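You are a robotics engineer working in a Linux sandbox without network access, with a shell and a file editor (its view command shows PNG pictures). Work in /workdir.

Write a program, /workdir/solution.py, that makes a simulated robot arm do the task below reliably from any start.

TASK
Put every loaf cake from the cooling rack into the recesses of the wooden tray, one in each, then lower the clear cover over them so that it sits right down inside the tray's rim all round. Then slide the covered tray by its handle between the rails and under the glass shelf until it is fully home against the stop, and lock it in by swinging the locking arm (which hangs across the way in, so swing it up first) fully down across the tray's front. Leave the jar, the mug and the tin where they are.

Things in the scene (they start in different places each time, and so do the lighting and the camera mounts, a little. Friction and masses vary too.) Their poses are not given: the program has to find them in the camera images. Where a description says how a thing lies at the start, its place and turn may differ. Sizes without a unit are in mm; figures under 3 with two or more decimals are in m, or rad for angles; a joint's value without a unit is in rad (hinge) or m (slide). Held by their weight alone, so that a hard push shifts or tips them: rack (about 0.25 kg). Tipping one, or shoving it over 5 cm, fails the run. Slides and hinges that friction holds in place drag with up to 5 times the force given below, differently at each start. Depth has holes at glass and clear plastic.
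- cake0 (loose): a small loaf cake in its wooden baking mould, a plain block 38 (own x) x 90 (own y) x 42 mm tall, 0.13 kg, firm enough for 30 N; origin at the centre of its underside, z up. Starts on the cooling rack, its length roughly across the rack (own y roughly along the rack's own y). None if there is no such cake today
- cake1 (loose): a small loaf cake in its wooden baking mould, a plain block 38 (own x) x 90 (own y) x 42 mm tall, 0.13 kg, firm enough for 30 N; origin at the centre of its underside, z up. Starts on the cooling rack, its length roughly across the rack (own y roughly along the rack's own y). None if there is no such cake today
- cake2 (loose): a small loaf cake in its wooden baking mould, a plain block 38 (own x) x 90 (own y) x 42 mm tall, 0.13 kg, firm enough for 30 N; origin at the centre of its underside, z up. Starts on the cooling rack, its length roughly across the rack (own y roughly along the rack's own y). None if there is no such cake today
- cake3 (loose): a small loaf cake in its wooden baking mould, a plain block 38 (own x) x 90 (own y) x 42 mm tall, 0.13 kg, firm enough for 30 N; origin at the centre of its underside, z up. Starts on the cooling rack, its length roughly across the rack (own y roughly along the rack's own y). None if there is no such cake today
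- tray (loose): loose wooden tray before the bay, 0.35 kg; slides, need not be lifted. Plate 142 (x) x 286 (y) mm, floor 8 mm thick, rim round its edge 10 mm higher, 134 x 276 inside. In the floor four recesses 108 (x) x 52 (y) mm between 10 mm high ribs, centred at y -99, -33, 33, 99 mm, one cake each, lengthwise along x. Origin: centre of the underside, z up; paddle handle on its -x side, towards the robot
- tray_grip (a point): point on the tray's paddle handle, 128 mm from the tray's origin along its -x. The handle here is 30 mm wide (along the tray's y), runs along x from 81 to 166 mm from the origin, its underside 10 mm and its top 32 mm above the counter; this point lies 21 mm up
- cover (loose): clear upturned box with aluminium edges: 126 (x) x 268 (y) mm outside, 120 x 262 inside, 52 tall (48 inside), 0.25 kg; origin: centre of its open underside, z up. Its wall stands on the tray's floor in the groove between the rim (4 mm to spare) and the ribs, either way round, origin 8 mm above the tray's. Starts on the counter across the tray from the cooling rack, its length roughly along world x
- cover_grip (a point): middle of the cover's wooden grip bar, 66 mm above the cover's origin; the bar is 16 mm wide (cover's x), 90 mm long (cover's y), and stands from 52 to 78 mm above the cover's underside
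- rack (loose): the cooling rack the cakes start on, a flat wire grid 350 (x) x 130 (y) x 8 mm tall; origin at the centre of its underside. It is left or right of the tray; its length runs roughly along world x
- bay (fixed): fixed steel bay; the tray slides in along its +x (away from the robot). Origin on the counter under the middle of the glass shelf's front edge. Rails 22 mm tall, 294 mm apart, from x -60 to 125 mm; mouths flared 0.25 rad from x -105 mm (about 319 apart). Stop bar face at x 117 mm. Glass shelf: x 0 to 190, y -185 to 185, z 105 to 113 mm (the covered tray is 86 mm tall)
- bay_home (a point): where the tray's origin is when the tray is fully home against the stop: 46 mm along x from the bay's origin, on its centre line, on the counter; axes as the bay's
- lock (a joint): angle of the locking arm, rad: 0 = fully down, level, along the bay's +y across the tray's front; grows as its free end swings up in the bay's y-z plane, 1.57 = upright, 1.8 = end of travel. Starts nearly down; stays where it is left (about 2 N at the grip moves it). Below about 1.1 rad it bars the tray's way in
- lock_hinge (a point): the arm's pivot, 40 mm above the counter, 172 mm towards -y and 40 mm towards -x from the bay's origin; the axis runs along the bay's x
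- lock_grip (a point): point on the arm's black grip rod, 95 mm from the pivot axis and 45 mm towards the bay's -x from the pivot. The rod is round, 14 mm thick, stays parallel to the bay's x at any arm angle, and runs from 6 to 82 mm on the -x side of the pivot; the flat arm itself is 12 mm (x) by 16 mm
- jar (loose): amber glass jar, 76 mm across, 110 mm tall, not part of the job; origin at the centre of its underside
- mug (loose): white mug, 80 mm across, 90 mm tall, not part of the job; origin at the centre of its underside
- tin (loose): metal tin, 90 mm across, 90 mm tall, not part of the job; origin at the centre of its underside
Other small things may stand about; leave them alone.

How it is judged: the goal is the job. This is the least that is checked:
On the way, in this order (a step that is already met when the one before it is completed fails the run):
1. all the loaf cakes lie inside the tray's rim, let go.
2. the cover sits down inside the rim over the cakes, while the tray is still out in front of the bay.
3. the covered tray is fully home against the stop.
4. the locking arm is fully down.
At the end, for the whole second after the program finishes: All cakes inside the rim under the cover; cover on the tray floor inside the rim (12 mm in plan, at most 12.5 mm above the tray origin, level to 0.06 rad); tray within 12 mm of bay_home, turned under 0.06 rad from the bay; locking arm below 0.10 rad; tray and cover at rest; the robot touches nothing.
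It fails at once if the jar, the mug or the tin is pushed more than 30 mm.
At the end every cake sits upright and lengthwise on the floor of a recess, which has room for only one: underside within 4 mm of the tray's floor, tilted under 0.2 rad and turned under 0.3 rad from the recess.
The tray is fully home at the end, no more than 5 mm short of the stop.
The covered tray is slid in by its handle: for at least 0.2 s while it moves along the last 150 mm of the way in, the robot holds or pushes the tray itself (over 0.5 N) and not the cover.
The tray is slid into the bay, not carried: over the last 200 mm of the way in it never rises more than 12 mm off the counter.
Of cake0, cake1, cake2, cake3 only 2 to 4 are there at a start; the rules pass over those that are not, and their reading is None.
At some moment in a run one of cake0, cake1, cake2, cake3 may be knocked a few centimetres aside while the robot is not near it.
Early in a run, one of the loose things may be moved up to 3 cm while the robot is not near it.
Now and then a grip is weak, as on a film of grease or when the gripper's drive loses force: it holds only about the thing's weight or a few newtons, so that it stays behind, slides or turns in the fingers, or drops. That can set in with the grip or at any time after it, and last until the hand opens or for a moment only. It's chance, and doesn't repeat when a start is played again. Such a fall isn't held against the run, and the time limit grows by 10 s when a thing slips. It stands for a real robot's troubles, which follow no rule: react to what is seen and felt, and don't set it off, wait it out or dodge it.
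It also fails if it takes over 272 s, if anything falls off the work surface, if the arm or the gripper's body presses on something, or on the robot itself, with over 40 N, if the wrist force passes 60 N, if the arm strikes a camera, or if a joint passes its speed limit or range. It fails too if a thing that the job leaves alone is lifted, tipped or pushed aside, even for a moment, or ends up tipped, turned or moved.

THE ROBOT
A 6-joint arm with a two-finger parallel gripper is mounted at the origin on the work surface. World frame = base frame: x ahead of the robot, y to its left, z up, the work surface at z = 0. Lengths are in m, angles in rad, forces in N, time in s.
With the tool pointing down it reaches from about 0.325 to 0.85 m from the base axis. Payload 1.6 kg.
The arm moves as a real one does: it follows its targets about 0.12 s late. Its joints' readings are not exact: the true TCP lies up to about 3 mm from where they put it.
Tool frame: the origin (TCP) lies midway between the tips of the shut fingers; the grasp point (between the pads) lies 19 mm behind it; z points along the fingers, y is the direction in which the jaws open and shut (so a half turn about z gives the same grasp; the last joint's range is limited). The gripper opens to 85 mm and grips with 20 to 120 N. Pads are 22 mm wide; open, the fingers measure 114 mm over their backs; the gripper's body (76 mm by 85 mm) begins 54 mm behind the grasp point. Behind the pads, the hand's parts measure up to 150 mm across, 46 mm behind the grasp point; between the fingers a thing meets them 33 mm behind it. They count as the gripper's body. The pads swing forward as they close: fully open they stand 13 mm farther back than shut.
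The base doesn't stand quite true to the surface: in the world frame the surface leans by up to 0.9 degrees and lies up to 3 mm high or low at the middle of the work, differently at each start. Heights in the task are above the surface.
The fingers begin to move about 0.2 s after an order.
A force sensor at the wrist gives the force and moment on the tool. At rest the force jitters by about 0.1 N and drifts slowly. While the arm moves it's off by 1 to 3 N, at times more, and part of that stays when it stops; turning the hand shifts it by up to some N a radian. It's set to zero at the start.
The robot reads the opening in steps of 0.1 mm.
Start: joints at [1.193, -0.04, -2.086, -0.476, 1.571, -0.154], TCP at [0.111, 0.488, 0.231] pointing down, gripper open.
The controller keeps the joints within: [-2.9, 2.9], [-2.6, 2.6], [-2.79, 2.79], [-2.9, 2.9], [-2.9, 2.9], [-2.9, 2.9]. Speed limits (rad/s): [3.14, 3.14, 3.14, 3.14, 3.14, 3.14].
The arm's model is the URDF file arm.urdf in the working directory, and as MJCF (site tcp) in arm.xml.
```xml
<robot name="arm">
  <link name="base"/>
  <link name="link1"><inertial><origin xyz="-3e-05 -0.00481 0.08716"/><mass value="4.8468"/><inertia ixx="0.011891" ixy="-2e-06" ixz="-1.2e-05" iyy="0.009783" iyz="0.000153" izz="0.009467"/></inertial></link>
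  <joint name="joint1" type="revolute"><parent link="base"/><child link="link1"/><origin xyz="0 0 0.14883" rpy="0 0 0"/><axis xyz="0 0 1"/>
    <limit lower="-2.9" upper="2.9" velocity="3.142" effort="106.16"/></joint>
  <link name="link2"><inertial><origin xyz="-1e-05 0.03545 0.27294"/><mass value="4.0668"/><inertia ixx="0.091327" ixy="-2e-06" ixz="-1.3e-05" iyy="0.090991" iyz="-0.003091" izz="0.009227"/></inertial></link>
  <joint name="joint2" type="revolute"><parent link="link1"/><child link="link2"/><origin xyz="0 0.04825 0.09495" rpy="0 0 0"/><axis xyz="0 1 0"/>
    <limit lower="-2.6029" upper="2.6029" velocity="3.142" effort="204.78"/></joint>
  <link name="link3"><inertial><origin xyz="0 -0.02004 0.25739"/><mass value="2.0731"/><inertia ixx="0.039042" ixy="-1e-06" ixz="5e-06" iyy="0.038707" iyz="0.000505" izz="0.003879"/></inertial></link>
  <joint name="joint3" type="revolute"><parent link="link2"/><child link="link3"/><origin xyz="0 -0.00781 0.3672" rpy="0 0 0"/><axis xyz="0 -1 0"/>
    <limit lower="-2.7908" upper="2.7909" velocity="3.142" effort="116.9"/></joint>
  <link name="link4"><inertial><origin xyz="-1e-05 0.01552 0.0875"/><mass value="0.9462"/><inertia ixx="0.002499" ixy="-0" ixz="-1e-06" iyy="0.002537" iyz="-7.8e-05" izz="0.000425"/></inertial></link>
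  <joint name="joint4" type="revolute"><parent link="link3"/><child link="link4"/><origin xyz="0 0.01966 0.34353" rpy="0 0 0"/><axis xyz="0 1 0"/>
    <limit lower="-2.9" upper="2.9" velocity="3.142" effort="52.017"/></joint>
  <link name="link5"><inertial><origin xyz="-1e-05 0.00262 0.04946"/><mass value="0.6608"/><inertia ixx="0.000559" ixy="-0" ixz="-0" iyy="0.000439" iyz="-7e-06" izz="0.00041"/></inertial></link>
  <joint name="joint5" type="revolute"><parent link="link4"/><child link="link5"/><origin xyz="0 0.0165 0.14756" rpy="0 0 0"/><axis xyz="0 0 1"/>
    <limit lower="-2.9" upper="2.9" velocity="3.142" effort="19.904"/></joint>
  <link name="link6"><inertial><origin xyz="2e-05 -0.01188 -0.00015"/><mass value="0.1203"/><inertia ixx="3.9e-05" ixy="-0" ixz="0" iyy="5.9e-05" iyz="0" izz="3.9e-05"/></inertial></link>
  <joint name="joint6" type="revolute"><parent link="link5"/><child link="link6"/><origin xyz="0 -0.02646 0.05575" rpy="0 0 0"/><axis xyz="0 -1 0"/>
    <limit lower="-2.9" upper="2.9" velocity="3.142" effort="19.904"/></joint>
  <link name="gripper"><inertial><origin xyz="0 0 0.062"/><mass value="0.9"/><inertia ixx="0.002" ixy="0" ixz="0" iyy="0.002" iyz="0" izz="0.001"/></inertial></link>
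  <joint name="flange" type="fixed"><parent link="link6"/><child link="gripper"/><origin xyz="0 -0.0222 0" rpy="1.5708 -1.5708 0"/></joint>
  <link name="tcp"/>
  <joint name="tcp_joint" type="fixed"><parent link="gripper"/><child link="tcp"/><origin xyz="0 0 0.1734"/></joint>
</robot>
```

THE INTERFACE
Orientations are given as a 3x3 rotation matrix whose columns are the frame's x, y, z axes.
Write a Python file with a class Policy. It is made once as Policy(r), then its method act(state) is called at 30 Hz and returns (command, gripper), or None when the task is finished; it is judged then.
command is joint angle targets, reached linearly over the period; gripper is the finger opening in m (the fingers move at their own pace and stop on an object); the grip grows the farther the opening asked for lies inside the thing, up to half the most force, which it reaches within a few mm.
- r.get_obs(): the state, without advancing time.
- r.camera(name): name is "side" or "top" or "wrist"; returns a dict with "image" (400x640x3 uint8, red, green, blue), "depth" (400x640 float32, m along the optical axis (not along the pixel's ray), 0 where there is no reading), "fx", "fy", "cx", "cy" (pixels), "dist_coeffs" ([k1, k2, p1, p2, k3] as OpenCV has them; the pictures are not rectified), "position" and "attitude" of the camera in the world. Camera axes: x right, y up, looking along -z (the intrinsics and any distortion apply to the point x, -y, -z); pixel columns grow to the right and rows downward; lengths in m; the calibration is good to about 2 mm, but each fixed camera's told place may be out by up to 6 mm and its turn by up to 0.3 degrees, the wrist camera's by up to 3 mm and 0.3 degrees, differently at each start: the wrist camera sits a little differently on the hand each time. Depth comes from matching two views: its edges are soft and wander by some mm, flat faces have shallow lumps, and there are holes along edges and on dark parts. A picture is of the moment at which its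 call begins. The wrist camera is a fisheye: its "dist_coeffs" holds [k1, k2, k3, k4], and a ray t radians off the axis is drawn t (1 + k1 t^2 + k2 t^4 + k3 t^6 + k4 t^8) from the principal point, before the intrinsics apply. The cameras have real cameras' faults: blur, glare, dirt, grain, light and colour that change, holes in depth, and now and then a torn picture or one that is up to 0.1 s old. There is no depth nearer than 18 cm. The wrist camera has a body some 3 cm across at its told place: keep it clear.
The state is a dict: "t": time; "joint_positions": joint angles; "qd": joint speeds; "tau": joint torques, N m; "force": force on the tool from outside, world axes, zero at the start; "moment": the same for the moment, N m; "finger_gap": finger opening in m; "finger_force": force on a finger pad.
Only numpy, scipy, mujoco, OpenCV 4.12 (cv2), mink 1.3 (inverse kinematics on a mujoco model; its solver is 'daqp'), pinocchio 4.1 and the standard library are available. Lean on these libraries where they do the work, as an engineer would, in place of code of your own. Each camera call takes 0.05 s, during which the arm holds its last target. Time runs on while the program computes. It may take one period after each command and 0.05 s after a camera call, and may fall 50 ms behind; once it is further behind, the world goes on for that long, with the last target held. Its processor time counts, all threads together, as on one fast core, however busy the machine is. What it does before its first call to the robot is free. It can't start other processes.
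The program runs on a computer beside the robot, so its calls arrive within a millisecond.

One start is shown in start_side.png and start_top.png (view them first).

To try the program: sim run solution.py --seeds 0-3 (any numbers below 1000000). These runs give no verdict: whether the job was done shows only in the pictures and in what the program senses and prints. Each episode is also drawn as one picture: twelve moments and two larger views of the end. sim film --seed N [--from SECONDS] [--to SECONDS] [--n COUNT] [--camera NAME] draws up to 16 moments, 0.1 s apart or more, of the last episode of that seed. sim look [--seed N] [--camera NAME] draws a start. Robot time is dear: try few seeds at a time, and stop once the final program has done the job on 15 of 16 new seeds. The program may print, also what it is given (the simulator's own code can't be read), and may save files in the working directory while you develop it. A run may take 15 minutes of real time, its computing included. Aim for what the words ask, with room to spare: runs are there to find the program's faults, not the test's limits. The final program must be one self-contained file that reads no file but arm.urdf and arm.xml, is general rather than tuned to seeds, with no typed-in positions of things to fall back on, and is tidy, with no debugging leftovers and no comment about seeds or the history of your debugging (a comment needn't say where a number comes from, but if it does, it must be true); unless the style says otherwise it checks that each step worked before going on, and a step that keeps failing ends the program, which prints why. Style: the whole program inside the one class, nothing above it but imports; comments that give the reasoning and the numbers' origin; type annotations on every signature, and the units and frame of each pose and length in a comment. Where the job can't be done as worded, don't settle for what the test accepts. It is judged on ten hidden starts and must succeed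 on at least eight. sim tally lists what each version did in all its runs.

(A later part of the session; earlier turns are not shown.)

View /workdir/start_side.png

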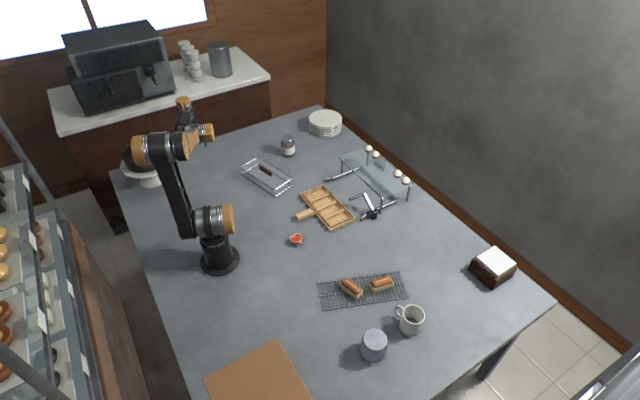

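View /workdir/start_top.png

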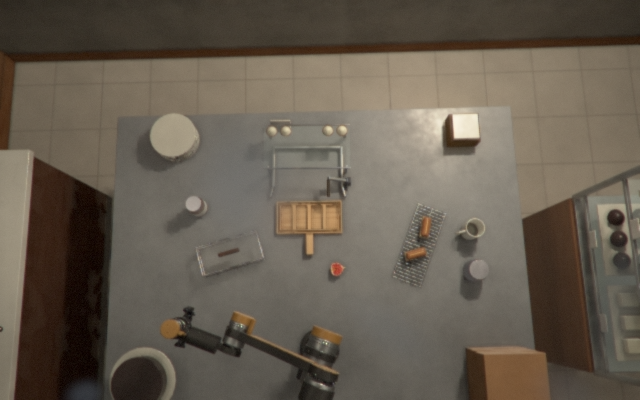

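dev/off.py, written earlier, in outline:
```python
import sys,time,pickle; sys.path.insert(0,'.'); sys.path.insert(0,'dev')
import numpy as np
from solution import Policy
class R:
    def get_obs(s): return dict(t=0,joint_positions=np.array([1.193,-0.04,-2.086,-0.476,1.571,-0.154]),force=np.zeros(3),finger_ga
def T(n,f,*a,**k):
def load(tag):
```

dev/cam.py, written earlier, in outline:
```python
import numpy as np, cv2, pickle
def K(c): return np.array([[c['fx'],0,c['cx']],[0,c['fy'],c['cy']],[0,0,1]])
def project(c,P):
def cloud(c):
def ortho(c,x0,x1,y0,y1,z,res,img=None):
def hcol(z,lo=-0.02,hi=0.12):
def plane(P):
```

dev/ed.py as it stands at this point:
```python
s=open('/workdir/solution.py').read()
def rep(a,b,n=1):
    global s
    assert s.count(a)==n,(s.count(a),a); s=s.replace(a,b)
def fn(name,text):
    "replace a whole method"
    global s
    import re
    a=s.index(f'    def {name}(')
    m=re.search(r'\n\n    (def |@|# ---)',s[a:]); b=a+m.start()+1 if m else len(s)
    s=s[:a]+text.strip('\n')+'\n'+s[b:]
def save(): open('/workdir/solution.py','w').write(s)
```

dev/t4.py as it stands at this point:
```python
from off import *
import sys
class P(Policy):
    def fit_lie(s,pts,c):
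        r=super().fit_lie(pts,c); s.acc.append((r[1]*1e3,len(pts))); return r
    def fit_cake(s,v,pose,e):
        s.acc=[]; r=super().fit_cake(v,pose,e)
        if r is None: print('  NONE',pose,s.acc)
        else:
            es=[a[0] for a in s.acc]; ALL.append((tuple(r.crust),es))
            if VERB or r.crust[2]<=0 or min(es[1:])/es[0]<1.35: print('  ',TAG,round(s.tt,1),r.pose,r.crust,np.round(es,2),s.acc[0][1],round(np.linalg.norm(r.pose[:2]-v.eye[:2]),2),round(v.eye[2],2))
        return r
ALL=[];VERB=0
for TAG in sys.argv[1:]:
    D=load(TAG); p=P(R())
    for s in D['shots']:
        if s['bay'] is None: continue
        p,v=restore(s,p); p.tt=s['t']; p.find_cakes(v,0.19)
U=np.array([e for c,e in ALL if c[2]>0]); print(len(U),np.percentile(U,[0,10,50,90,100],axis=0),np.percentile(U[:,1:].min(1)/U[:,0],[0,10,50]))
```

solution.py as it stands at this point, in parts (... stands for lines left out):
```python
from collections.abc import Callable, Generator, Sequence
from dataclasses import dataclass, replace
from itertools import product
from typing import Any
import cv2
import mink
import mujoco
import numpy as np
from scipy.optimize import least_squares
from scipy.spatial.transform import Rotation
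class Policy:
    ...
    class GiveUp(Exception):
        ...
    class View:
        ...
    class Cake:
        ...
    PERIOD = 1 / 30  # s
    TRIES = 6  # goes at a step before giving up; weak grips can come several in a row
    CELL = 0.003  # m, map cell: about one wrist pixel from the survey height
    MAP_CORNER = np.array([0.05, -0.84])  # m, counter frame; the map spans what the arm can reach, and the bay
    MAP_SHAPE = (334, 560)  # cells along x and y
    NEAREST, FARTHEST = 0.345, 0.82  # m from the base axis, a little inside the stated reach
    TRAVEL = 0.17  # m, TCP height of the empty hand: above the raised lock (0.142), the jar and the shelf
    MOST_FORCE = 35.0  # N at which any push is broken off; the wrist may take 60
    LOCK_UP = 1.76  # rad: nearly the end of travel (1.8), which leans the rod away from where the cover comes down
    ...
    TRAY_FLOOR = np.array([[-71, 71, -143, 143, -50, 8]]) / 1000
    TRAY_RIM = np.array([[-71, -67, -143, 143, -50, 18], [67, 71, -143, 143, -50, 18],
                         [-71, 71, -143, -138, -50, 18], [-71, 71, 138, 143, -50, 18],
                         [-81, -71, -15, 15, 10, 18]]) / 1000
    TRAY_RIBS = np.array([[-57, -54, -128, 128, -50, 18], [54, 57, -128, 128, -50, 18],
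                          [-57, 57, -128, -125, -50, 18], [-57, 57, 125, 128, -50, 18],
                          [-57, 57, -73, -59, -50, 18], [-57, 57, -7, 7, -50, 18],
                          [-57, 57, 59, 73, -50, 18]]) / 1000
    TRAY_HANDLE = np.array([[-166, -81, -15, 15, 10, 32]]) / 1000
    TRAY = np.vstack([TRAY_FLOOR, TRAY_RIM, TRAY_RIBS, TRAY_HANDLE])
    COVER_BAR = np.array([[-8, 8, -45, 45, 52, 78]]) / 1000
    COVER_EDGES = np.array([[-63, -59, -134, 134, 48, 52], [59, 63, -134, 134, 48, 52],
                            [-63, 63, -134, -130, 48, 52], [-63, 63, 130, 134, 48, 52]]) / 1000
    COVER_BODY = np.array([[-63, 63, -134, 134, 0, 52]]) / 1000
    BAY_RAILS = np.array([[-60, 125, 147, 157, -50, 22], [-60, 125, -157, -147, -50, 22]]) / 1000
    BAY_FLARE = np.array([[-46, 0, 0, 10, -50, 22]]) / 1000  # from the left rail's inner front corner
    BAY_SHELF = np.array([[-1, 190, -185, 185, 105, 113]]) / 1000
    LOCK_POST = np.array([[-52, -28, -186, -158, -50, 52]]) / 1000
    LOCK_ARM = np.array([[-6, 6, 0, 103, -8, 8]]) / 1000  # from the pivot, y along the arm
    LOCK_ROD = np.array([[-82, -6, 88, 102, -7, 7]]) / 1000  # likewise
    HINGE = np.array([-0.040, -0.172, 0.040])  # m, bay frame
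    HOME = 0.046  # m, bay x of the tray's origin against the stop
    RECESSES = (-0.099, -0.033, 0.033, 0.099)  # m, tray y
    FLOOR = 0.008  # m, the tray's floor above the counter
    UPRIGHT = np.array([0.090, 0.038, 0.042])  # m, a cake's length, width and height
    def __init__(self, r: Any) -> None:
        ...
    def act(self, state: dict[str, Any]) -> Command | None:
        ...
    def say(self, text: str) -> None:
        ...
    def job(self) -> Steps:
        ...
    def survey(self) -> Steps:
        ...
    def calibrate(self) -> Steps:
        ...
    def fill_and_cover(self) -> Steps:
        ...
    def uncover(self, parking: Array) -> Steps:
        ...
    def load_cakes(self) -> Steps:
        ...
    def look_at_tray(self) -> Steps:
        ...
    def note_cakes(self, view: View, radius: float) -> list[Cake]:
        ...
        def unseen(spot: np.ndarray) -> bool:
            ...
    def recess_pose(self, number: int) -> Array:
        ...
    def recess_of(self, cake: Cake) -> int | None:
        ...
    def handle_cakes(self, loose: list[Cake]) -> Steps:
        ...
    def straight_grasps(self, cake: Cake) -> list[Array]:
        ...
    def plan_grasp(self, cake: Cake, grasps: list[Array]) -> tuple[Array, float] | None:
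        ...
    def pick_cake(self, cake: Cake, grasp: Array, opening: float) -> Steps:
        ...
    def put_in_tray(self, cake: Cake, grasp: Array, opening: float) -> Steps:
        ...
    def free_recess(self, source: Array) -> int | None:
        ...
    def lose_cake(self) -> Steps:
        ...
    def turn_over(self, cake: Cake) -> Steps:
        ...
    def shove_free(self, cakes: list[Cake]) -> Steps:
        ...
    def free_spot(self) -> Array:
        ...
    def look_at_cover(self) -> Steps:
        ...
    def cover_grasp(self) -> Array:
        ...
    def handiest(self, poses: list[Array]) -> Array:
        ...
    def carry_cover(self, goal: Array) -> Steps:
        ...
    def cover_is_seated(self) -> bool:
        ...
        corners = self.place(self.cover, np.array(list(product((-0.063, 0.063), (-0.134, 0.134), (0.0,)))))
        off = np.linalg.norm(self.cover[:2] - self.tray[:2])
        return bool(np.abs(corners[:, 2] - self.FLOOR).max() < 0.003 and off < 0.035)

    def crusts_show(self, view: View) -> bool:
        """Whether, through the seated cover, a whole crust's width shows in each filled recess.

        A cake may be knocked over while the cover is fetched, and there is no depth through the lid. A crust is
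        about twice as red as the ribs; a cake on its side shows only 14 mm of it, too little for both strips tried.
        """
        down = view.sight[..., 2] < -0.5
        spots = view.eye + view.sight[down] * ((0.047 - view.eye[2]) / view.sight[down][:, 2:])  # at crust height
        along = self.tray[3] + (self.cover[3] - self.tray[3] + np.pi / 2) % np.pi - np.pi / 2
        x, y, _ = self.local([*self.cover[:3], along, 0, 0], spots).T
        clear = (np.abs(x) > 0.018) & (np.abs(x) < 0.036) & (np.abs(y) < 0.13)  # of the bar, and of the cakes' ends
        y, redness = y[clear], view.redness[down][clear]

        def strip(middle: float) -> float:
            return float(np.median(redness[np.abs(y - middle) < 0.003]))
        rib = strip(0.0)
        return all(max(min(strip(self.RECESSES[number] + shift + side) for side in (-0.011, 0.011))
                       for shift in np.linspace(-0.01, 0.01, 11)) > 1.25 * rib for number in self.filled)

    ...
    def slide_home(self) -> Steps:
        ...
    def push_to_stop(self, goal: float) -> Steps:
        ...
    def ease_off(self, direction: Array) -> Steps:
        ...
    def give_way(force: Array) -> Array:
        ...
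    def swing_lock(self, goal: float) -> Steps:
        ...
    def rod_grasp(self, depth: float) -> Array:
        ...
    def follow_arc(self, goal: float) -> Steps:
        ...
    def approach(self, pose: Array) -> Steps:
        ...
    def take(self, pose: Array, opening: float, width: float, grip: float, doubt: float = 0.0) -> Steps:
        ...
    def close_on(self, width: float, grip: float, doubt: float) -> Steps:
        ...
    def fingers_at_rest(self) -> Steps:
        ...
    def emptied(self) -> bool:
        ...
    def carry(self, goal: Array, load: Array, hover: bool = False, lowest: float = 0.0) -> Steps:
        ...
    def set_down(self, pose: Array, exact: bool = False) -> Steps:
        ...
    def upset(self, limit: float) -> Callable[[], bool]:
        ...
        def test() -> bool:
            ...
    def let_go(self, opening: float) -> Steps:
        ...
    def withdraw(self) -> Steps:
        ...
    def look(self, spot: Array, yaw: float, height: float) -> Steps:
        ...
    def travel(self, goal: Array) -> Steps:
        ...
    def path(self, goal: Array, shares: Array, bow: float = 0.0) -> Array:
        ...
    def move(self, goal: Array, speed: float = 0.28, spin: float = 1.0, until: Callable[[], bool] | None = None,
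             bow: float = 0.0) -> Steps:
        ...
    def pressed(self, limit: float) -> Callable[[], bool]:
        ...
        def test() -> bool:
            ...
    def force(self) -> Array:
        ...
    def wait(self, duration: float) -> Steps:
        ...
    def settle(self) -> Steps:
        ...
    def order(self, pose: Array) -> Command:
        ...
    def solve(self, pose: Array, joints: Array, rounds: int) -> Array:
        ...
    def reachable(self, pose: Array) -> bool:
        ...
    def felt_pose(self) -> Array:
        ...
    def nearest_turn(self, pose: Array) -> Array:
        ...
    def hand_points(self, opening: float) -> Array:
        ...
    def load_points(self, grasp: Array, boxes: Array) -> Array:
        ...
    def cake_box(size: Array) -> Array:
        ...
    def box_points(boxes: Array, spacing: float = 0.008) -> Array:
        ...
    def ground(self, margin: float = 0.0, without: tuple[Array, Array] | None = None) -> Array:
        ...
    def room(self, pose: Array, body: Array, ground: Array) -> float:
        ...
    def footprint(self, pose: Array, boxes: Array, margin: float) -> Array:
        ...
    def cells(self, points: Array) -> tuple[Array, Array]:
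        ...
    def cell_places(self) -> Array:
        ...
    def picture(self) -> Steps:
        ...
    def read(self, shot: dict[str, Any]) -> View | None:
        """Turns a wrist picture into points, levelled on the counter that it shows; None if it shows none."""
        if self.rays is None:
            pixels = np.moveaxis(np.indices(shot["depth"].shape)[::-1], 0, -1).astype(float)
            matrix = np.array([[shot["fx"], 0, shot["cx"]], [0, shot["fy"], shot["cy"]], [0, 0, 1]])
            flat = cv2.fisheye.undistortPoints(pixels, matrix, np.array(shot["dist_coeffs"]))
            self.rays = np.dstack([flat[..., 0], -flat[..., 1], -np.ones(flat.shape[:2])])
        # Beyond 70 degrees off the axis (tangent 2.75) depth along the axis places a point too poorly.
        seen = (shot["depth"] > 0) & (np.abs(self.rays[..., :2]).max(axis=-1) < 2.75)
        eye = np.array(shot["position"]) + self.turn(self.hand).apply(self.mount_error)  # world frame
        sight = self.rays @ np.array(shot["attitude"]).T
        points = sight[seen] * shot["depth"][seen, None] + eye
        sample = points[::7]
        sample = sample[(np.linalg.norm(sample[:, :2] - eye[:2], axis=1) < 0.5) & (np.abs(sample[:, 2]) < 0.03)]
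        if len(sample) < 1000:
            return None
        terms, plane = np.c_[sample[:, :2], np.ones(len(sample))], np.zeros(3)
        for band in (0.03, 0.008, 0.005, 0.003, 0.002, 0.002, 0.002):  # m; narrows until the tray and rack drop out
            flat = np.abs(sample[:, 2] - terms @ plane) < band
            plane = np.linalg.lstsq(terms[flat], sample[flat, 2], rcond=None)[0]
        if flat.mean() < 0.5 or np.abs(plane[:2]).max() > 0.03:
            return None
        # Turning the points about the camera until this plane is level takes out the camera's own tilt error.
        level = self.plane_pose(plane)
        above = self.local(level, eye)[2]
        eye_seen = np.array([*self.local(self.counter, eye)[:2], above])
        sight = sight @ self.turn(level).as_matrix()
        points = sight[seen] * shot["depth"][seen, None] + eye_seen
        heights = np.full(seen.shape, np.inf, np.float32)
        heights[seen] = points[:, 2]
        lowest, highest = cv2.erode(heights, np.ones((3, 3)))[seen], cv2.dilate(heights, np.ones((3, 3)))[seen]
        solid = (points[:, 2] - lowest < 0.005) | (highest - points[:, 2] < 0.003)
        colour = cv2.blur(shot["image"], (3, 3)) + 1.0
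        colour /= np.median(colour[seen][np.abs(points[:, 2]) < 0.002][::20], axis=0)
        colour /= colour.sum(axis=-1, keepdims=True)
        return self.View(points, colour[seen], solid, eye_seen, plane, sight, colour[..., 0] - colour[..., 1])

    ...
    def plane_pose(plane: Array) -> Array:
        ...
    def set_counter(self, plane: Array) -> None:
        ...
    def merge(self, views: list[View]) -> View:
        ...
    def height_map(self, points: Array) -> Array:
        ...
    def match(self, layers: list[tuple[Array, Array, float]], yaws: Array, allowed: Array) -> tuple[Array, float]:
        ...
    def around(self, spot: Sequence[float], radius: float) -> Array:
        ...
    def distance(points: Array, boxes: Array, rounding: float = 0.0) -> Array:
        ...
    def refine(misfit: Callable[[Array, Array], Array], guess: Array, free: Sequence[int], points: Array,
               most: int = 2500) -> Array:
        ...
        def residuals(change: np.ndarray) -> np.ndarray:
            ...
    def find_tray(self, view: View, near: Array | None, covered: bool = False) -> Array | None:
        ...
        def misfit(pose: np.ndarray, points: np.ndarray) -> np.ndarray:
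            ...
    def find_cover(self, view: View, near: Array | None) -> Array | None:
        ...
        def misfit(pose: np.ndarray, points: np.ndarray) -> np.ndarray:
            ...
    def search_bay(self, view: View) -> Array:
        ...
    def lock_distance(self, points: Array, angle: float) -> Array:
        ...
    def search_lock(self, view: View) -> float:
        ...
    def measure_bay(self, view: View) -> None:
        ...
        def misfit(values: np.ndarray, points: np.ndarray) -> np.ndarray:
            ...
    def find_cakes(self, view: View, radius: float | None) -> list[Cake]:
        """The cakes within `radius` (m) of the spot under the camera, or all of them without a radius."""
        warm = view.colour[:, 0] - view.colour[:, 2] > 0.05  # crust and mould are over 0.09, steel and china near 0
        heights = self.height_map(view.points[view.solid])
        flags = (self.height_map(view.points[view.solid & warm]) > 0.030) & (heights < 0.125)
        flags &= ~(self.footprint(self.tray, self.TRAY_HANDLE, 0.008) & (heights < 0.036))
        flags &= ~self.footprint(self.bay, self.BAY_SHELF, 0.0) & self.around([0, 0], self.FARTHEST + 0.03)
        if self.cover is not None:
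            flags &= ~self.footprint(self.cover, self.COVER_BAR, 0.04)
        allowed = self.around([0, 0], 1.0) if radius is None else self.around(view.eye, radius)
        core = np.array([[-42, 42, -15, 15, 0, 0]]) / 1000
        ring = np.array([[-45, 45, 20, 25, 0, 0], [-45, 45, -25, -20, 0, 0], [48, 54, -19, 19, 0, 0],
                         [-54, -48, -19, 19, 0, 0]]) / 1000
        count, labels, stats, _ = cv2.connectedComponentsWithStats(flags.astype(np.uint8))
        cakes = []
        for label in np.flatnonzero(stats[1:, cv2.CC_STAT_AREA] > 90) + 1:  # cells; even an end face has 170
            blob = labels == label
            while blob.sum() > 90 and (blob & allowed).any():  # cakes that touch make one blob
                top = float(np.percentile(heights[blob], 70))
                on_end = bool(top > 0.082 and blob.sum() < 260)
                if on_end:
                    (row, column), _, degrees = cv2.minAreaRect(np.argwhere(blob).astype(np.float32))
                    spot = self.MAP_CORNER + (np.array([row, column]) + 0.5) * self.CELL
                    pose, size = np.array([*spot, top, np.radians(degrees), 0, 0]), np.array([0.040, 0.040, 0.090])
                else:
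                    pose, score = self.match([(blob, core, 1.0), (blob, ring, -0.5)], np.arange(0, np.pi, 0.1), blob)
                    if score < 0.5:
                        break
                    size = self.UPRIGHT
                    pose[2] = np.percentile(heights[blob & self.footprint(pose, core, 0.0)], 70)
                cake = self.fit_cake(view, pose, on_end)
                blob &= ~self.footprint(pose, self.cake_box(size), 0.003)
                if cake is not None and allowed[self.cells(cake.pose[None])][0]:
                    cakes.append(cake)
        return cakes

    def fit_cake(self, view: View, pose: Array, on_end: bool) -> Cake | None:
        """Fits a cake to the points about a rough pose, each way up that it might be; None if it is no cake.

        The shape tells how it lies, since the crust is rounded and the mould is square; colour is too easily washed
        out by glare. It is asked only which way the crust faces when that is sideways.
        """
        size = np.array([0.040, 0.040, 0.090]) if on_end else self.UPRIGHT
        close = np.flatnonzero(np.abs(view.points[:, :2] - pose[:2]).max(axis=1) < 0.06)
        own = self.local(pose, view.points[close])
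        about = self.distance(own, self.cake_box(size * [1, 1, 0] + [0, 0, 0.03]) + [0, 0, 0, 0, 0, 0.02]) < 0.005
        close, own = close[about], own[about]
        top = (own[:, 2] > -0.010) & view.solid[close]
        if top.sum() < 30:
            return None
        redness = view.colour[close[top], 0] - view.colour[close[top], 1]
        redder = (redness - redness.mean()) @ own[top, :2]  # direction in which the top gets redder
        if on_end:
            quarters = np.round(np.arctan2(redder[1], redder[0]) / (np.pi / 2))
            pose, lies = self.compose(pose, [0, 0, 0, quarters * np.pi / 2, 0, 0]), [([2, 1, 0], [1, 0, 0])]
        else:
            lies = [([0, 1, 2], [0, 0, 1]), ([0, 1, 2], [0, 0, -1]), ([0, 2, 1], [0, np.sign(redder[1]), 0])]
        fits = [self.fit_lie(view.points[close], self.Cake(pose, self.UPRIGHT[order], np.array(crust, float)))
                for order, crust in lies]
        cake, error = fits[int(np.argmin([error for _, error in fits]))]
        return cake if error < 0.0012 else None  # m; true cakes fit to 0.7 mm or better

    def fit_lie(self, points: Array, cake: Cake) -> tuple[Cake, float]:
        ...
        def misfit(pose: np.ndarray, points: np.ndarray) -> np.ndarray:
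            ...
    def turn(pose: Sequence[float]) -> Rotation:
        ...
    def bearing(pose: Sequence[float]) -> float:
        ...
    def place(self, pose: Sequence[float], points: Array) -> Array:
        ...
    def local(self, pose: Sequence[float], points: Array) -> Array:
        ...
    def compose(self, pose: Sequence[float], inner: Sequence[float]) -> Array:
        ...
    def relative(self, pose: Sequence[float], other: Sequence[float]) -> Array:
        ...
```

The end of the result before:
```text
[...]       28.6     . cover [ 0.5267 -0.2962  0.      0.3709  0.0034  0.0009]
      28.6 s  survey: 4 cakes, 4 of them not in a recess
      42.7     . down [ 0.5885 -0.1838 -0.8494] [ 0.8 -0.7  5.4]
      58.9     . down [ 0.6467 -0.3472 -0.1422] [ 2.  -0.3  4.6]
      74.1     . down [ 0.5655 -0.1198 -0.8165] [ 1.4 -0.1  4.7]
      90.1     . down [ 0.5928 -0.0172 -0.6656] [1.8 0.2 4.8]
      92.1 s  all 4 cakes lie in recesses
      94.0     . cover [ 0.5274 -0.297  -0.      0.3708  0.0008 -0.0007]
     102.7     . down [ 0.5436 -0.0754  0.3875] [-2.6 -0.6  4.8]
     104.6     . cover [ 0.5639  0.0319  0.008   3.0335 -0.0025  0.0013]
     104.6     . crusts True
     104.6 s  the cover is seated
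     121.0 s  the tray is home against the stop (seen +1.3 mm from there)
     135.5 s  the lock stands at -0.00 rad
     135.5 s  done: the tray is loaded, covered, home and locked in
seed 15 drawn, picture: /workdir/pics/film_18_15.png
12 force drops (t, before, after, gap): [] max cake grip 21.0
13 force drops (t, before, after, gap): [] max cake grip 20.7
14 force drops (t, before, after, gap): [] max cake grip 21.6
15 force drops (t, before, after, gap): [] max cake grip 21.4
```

```bash
cd /workdir; for s in $(seq 100 123); do sim look --seed $s --camera top; done | awk '{print $2}' > data/looks.txt; python -c "
import cv2,numpy as np
ims=[cv2.imread(l.strip())[90:330,130:530] for l in open('data/looks.txt')]
cv2.imwrite('m.png',np.vstack([np.hstack(ims[i:i+4]) for i in range(0,24,4)]))"
```

View /workdir/m.png

```bash
cd /workdir; cat > dev/t6.py <<'E'
from off import *
import sys,inspect,collections,re,textwrap
src=open('solution.py').read().replace('''        return all(max(min(strip''','''        self.S['crust ratio']+=[max(min(strip(self.RECESSES[n]+sh+sd) for sd in (-0.011,0.011)) for sh in np.linspace(-0.01,0.01,11))/rib for n in self.filled]; self.S['empty ratio']+=[max(min(strip(self.RECESSES[n]+sh+sd) for sd in (-0.011,0.011)) for sh in np.linspace(-0.01,0.01,11))/rib for n in set(range(4))-self.filled]
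        return all(max(min(strip''').replace('''        if flat.mean() < 0.5 or''','''        self.S['flat'].append(flat.mean())
        if flat.mean() < 0.5 or''').replace("        return cake if error < 0.0012","        self.S['cake err'].append(error*1e3); self.S['warm'].append(np.percentile(view.colour[close[top],0]-view.colour[close[top],2],20))\n        return cake if error < 0.0012")
ns={}; exec(src,ns); B=ns['Policy']
S=collections.defaultdict(list)
class P(B):
    def match(s,*a):
        r=super().match(*a); f=inspect.stack()[1]; S[f.function+(' cov' if f.frame.f_locals.get('covered') else '')+s.ph].append(r[1]); return r
for TAG in sys.argv[1:]:
    D=load(TAG); p=P(R()); p.S=S; p.ph=''; vs=[]; last=None
    for k,s in enumerate(D['shots']):
        p,v=restore(s,p); p.ph=''
        if k<3:
            vs.append(v)
            if k==2: p.ph=' survey'; v=p.merge(vs); p.tray=p.find_tray(v,None); p.bay=p.search_bay(v); p.find_cover(v,None); p.find_cakes(v,None)
            continue
        covered=p.cover is not None and np.linalg.norm(p.cover[:2]-p.tray[:2])<0.03
        d=np.linalg.norm(v.eye[:2]-p.tray[:2]); dc=np.linalg.norm(v.eye[:2]-p.cover[:2])
        if not covered:
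            if d<0.05: p.find_tray(v,p.tray)
            p.note_cakes(v,0.19)
        elif 0.09<d<0.125 and v.eye[2]<0.33: p.find_tray(v,p.tray,True)
        if dc<0.03:
            p.cover=p.find_cover(v,p.cover)
            if covered:
                c=p.place(p.cover,np.array([[a,b,0] for a in(-.063,.063) for b in(-.134,.134)])); S['seat'].append(abs(c[:,2]-.008).max()*1e3)
                if p.cover_is_seated(): p.crusts_show(v)
for k,v in S.items(): print(k,len(v),np.percentile(v,[0,5,50,95,100]).round(2))
E
OMP_NUM_THREADS=1 python dev/t6.py 2 4 5 10 11 12 13 14 15
```

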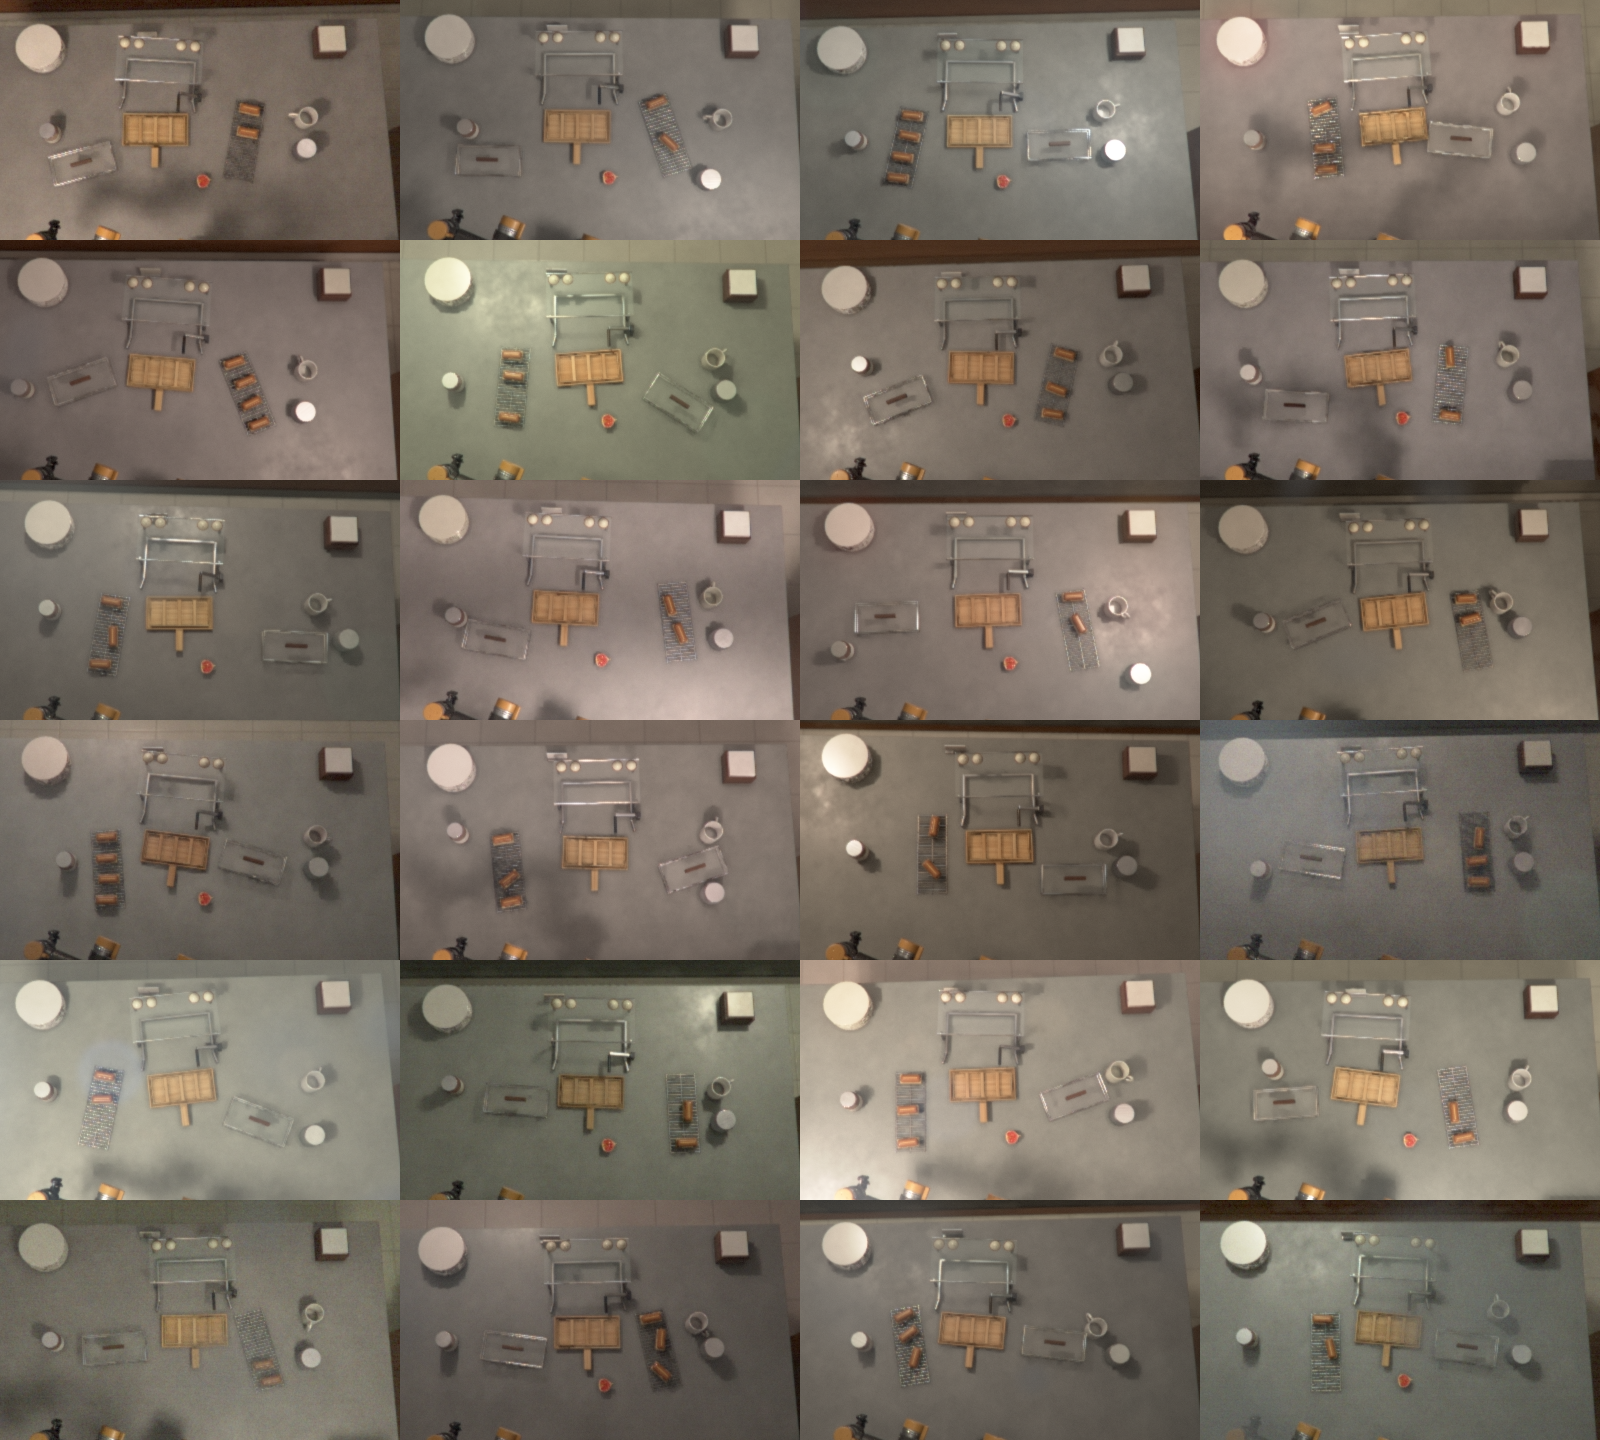

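```text
flat 231 [0.64 0.68 0.81 0.93 0.94]
find_tray survey 9 [1.47 1.48 1.7  1.76 1.76]
search_bay survey 9 [3.11 3.11 3.18 3.23 3.25]
find_cover survey 9 [1.87 1.9  1.95 1.97 1.98]
find_cakes survey 34 [0.46 0.49 0.91 0.95 0.95]
cake err 198 [0.49 0.53 0.57 0.7  0.88]
warm 198 [0.02 0.09 0.19 0.22 0.23]
find_tray 80 [0.8  0.84 1.83 1.91 1.93]
find_cakes 170 [0.34 0.74 0.97 0.99 0.99]
find_cover 25 [1.84 1.87 1.93 1.97 1.99]
seat 10 [ 0.06  0.08  0.21  8.25 14.69]
crust ratio 26 [1.26 1.41 1.87 3.13 3.48]
empty ratio 10 [0.89 0.95 1.23 1.9  1.94]
find_tray cov 20 [1.7  1.7  1.82 1.91 1.94]
```

```bash
cd /workdir; cat > dev/t7.py <<'E'
from off import *
from cam import ortho,hcol
import sys,inspect,cv2
class P(Policy):
    def match(s,*a):
        r=super().match(*a); f=inspect.stack()[1].function
        if (f=='find_cakes' and r[1]<0.75) or (f=='find_tray' and r[1]<1.3): print(TAG,round(s.tt,1),f,r[0][:2],round(r[1],2),'eye',s.eye.round(2))
        return r
    def fit_cake(s,v,pose,e):
        r=super().fit_cake(v,pose,e); m=(np.linalg.norm(v.points[:,:2]-pose[:2],axis=1)<0.02)&(v.points[:,2]>pose[2]-0.01); w=np.percentile(v.colour[m,0]-v.colour[m,2],20)
        if w<0.1 or r is None: print(TAG,round(s.tt,1),'warm',round(w,3),pose[:3],r is not None)
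        return r
o=[]
for TAG in sys.argv[1:]:
    D=load(TAG); p=P(R()); vs=[]
    for k,s in enumerate(D['shots']):
        p,v=restore(s,p); p.tt=s['t']; p.eye=v.eye
        if k<3:
            vs.append(v)
            if k==2: v=p.merge(vs); p.tray=p.find_tray(v,None); p.bay=p.search_bay(v); p.cover=p.find_cover(v,None); p.find_cakes(v,None)
            continue
        covered=np.linalg.norm(p.cover[:2]-p.tray[:2])<0.03
        if not covered:
            if np.linalg.norm(v.eye[:2]-p.tray[:2])<0.05: p.find_tray(v,p.tray)
            p.find_cakes(v,0.19)
        elif np.linalg.norm(v.eye[:2]-p.cover[:2])<0.03:
            c=s['c']; x,y=p.tray[:2]; a=ortho(c,x-.09,x+.09,y-.16,y+.16,0.047,0.001)[:179,:319]; r=ortho(c,x-.09,x+.09,y-.16,y+.16,0.047,0.001,v.redness.astype(np.float32))[:179,:319]
            o.append(np.hstack([a[...,::-1],hcol(r,0,0.15)]))
o+= [o[0]*0]*(len(o)%2)
cv2.imwrite('m.png',np.vstack([np.hstack(o[i:i+2]) for i in range(0,len(o),2)]))
E
OMP_NUM_THREADS=1 python dev/t7.py 2 4 5 10 11 12 13 14 15
```

View /workdir/m.png

```text
2 25.5 find_cakes [ 0.4055 -0.2985] 0.64 eye [ 0.55 -0.29  0.29]
2 43.9 find_tray [0.5555 0.0315] 0.87 eye [0.53 0.03 0.26]
2 50.1 warm 0.049 [0.5705 0.1305 0.0505] True
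2 60.4 find_tray [0.5525 0.0315] 0.84 eye [0.53 0.04 0.26]
2 60.4 warm 0.034 [0.5675 0.1305 0.0508] True
2 64.9 warm 0.087 [0.5525 0.0675 0.0505] True
2 64.9 warm 0.043 [0.5705 0.1275 0.0504] True
2 74.6 find_tray [0.5555 0.0315] 0.88 eye [0.53 0.04 0.26]
2 74.6 warm 0.061 [0.5675 0.1275 0.0505] True
2 80.5 warm 0.085 [0.5525 0.0705 0.0506] True
2 80.5 warm 0.045 [0.5705 0.1305 0.0505] True
2 104.0 warm 0.089 [0.5525 0.0675 0.0505] True
2 104.0 warm 0.055 [0.5705 0.1275 0.0505] True
4 24.0 warm 0.096 [0.3965 0.3405 0.0504] True
4 31.3 find_tray [0.5375 0.1095] 0.87 eye [0.51 0.11 0.26]
4 46.4 find_tray [0.5375 0.1095] 0.87 eye [0.51 0.11 0.26]
5 35.0 find_tray [0.5555 0.0435] 0.87 eye [0.53 0.04 0.26]
5 52.5 find_tray [0.5555 0.0435] 0.87 eye [0.53 0.05 0.26]
10 30.9 find_cakes [0.4355 0.2895] 0.43 eye [0.57 0.29 0.31]
10 38.9 find_tray [0.5585 0.0375] 0.9 eye [0.54 0.04 0.26]
10 55.3 find_tray [0.5585 0.0375] 0.87 eye [0.53 0.04 0.26]
10 70.4 find_tray [0.5585 0.0375] 0.88 eye [0.53 0.04 0.26]
11 40.1 find_tray [0.5405 0.0735] 0.87 eye [0.51 0.08 0.26]
11 55.3 find_tray [0.5405 0.0735] 0.87 eye [0.52 0.08 0.26]
12 32.4 find_cakes [0.3155 0.3585] 0.36 eye [0.47 0.38 0.31]
12 41.8 find_tray [0.5315 0.1335] 0.84 eye [0.5  0.14 0.26]
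12 49.3 find_cakes [0.3185 0.3015] 0.38 eye [0.47 0.38 0.31]
12 65.4 find_tray [0.5315 0.1335] 0.82 eye [0.51 0.14 0.26]
12 72.6 find_cakes [0.3275 0.3315] 0.52 eye [0.49 0.41 0.31]
12 81.8 find_tray [0.5315 0.1335] 0.86 eye [0.51 0.14 0.26]
12 98.3 find_tray [0.5315 0.1335] 0.83 eye [0.51 0.14 0.26]
13 41.2 find_tray [0.5585 0.0645] 0.89 eye [0.53 0.07 0.26]
13 57.0 find_tray [0.5585 0.0645] 0.88 eye [0.53 0.07 0.26]
14 30.5 find_cakes [0.3215 0.3405] 0.72 eye [0.5  0.33 0.31]
14 39.7 find_tray [ 0.5585 -0.0045] 0.8 eye [ 0.53 -0.    0.26]
14 47.6 find_cakes [0.4175 0.3585] 0.34 eye [0.59 0.34 0.31]
14 56.0 find_tray [ 0.5585 -0.0075] 0.8 eye [ 0.53 -0.01  0.26]
14 72.1 find_tray [ 0.5555 -0.0045] 0.86 eye [ 0.53 -0.01  0.26]
14 88.2 find_tray [ 0.5555 -0.0045] 0.85 eye [ 0.53 -0.01  0.26]
15 30.3 find_cakes [0.4235 0.3795] 0.72 eye [0.6  0.35 0.31]
15 38.5 find_tray [0.5645 0.0315] 0.9 eye [0.53 0.03 0.26]
15 46.3 find_cakes [0.3245 0.3945] 0.54 eye [0.52 0.37 0.31]
15 54.9 find_tray [0.5645 0.0315] 0.87 eye [0.54 0.03 0.26]
15 70.1 find_tray [0.5645 0.0315] 0.86 eye [0.54 0.03 0.26]
15 85.9 find_tray [0.5645 0.0315] 0.86 eye [0.54 0.03 0.26]
```

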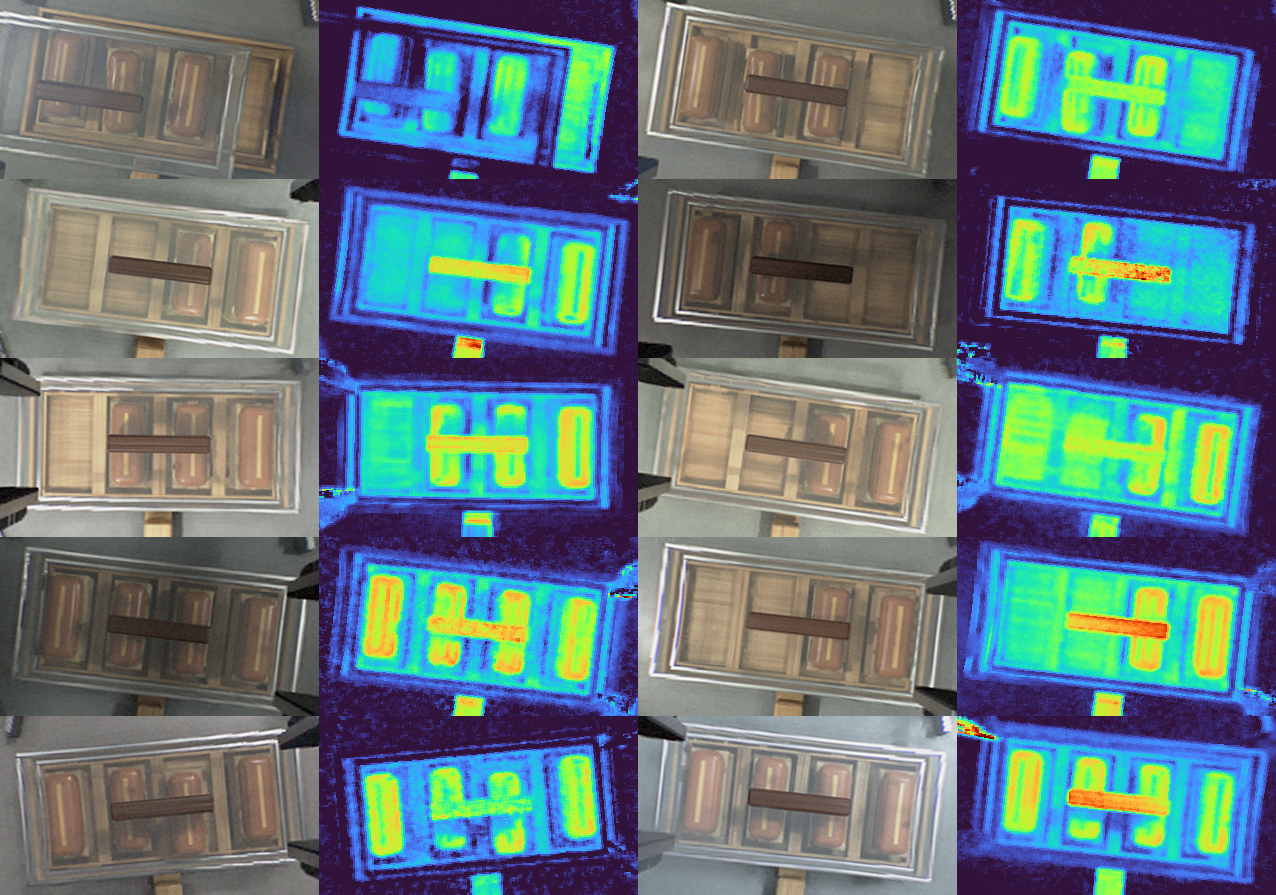

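```bash
cd /workdir; cat > dev/e6.py <<'E'
from ed import *
a=s.index('        warm = view.colour[:, 0]'); b=s.index('        allowed = self.around([0, 0], 1.0) if radius')
rep(s[a:b],'''        # Glare can wash a cake's colour out, so colour only has to tell it from things as tall as the tin and the mug:
        # crust and mould have over 0.09 more red than blue, steel and china about none.
        keep = view.solid & (view.points[:, 2] > 0.030)
        points, warm = view.points[keep], view.colour[keep, 0] - view.colour[keep, 2] > 0.05
        in_bay = self.local(self.bay, points)
        apart = np.minimum(self.lock_distance(in_bay, self.lock), self.distance(in_bay, self.LOCK_POST)) > 0.008
        heights = self.height_map(points[apart])
        flags = (heights < 0.080) | ((heights < 0.125) & (self.height_map(points[apart & warm]) > 0.080))
        flags &= ~(self.footprint(self.tray, self.TRAY_HANDLE, 0.008) & (heights < 0.036))
        flags &= ~self.footprint(self.bay, self.BAY_SHELF, 0.0) & self.around([0, 0], self.FARTHEST + 0.03)
        if self.cover is not None:
            flags &= ~self.footprint(self.cover, np.vstack([self.COVER_BAR, self.COVER_EDGES]), 0.005)
''')
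rep("if score < 0.5:","if score < 0.6:  # a whole cake scores over 0.9, or 0.8 with another touching it")
rep('''A crust is
        about twice as red as the ribs; a cake on its side shows only 14 mm of it, too little for both strips tried.
''','''A crust is
        about twice as red as the mould and shadow that border it. A cake on its side shows only 14 mm of crust,
        too little to lie under both of the strips tried, 22 mm apart.
''')
a=s.index('        rib = strip(0.0)'); b=s.index('for number in self.filled)')+len('for number in self.filled)')
rep(s[a:b],'''
        def contrast(middle: float) -> float:
            border = max(strip(middle - 0.022), strip(middle + 0.022), 0.01)
            return min(strip(middle - 0.011), strip(middle + 0.011)) / border
        return all(max(contrast(self.RECESSES[number] + shift) for shift in np.linspace(-0.009, 0.009, 10)) > 1.2
                   for number in self.filled)''')
rep("(np.abs(y) < 0.13)  # of the bar, and of the cakes' ends","(np.abs(y) < 0.14)  # of the bar, and of the cakes' ends")
save()
E
cd dev; python e6.py; cd ..; python - <<'E'
s=open('dev/t6.py').read()
a=s.index("src=open"); b=s.index(".replace('''        if flat.mean()")
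s=s[:a]+"""src=open('solution.py').read().replace('''        return all(max(contrast''','''        for n in range(4): self.S['crust ratio' if n in self.filled else 'empty ratio'].append(max(contrast(self.RECESSES[n]+sh) for sh in np.linspace(-0.009,0.009,10)))
        return all(max(contrast''')"""+s[b:]
s=s.replace("p.find_cakes(v,None)","print(TAG,len(p.find_cakes(v,None)))").replace("p.find_cover(v,None);","p.cover=p.find_cover(v,None); p.lock=p.search_lock(v);")
s+="\nprint(np.sort(S['crust ratio']).round(2),np.sort(S['empty ratio']).round(2),np.sort(S['find_cakes survey']).round(2),np.sort(S['cake err'])[-8:].round(2))\n"
open('dev/t6.py','w').write(s)
E
OMP_NUM_THREADS=1 python dev/t6.py 2 4 5 10 11 12 13 14 15;  OMP_NUM_THREADS=1 python dev/t4.py 3 6 | tail -30
```

```text
2 3
4 2
5 2
10 3
11 2
12 4
13 2
14 4
15 4
flat 231 [0.64 0.68 0.81 0.93 0.94]
find_tray survey 9 [1.47 1.48 1.7  1.76 1.76]
search_bay survey 9 [3.11 3.11 3.18 3.23 3.25]
find_cover survey 9 [1.87 1.9  1.95 1.97 1.98]
find_cakes survey 26 [0.89 0.9  0.92 0.95 0.96]
cake err 190 [0.49 0.53 0.57 0.71 0.88]
warm 190 [0.02 0.11 0.19 0.22 0.23]
find_tray 80 [0.8  0.84 1.83 1.91 1.93]
find_cakes 170 [0.34 0.74 0.97 0.99 0.99]
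find_cover 25 [1.84 1.87 1.93 1.97 1.99]
seat 10 [ 0.06  0.08  0.21  8.25 14.69]
empty ratio 10 [0.93 0.96 1.07 1.26 1.29]
crust ratio 26 [1.   1.37 2.26 3.26 3.42]
find_tray cov 20 [1.7  1.7  1.82 1.91 1.94]
[1.   1.27 1.67 1.84 1.88 1.89 1.99 2.01 2.03 2.13 2.14 2.15 2.2  2.31 2.33 2.37 2.39 2.41 2.49 2.5  2.52 2.6  2.62 2.89 3.39 3.42] [0.93 1.   1.01 1.05 1.07 1.08 1.12 1.14 1.22 1.29] [0.89 0.89 0.9  0.9  0.9  0.91 0.91 0.91 0.91 0.92 0.92 0.92 0.92 0.92 0.93 0.93 0.93 0.93 0.94 0.94 0.94 0.94 0.94 0.95 0.95 0.96] [0.74 0.74 0.74 0.75 0.75 0.75 0.76 0.88]
   3 55.2 [0.3036 0.5184 0.0899 2.6132 0.0004 0.0029] [1. 0. 0.] [0.5] 1041 0.0 0.29
   3 56.2 [ 0.3031  0.5187  0.0898  2.6031  0.0122 -0.0061] [1. 0. 0.] [0.44] 956 0.08 0.29
   3 57.5 [ 0.3029  0.5184  0.09    2.6298  0.0051 -0.0033] [1. 0. 0.] [0.47] 1018 0.1 0.29
   3 78.4 [ 0.2464 -0.555   0.0898  0.4497 -0.0133 -0.0027] [1. 0. 0.] [0.51] 830 0.0 0.31
   3 99.8 [0.2163 0.6636 0.0419 2.8053 0.0017 0.0003] [ 0.  0. -1.] [1.55 0.58 0.82] 1575 0.0 0.29
   3 99.8 [ 0.3027  0.5187  0.0898  2.6088 -0.0052  0.0031] [1. 0. 0.] [0.5] 802 0.17 0.29
   3 100.8 [ 0.216   0.6632  0.0419  2.8132  0.0002 -0.0095] [ 0.  0. -1.] [1.53 0.55 0.8 ] 1463 0.08 0.29
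   3 100.8 [ 0.303   0.5187  0.0898  2.6163  0.0024 -0.0031] [1. 0. 0.] [0.44] 900 0.15 0.29
   3 102.1 [ 0.2159  0.6631  0.0419  2.8254  0.     -0.0062] [ 0.  0. -1.] [1.51 0.51 0.71] 1522 0.1 0.29
   3 103.3 [0.2158 0.664  0.0419 2.8149 0.0011 0.002 ] [ 0.  0. -1.] [1.52 0.58 1.18] 1536 0.1 0.29
   3 103.3 [ 0.3031  0.5184  0.0899  2.6043 -0.0083  0.0034] [1. 0. 0.] [0.52] 965 0.1 0.29
   3 104.8 [ 0.304   0.5177  0.0899  2.5985 -0.0053  0.0022] [1. 0. 0.] [0.49] 344 0.2 0.42
   6 32.6 [ 0.3118  0.2822  0.0899  2.3212  0.0073 -0.0008] [1. 0. 0.] [0.49] 845 0.01 0.31
   6 50.1 [ 0.4052 -0.2054  0.0379  1.1144  0.0012  0.0035] [ 0. -1.  0.] [1.34 1.   0.53] 1547 0.08 0.29
   6 51.6 [ 0.4179 -0.1403  0.0378  1.1136 -0.002   0.0066] [ 0. -1.  0.] [1.41 0.89 0.57] 1555 0.04 0.29
   6 52.9 [ 0.4175 -0.141   0.0379  1.1207  0.0029 -0.0117] [ 0. -1.  0.] [1.35 0.99 0.53] 1234 0.16 0.29
   6 54.0 [ 0.4176 -0.141   0.0379  1.1159 -0.0021  0.0035] [ 0. -1.  0.] [1.45 0.83 0.51] 1358 0.1 0.29
   6 55.0 [ 0.4178 -0.1403  0.0379  1.1078  0.0021 -0.0037] [ 0. -1.  0.] [1.5  0.9  0.56] 1330 0.06 0.31
   6 71.7 [ 0.3045  0.2914  0.0898  0.7498 -0.0034 -0.0049] [1. 0. 0.] [0.54] 837 0.0 0.31
30 [[0.5023 1.1648 0.778 ]
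 [0.539  1.2061 0.8118]
 [0.5758 1.2616 0.926 ]
 [0.6555 1.3265 1.1576]
 [0.7338 1.348  1.1946]] [1.389  1.445  1.5613]
```

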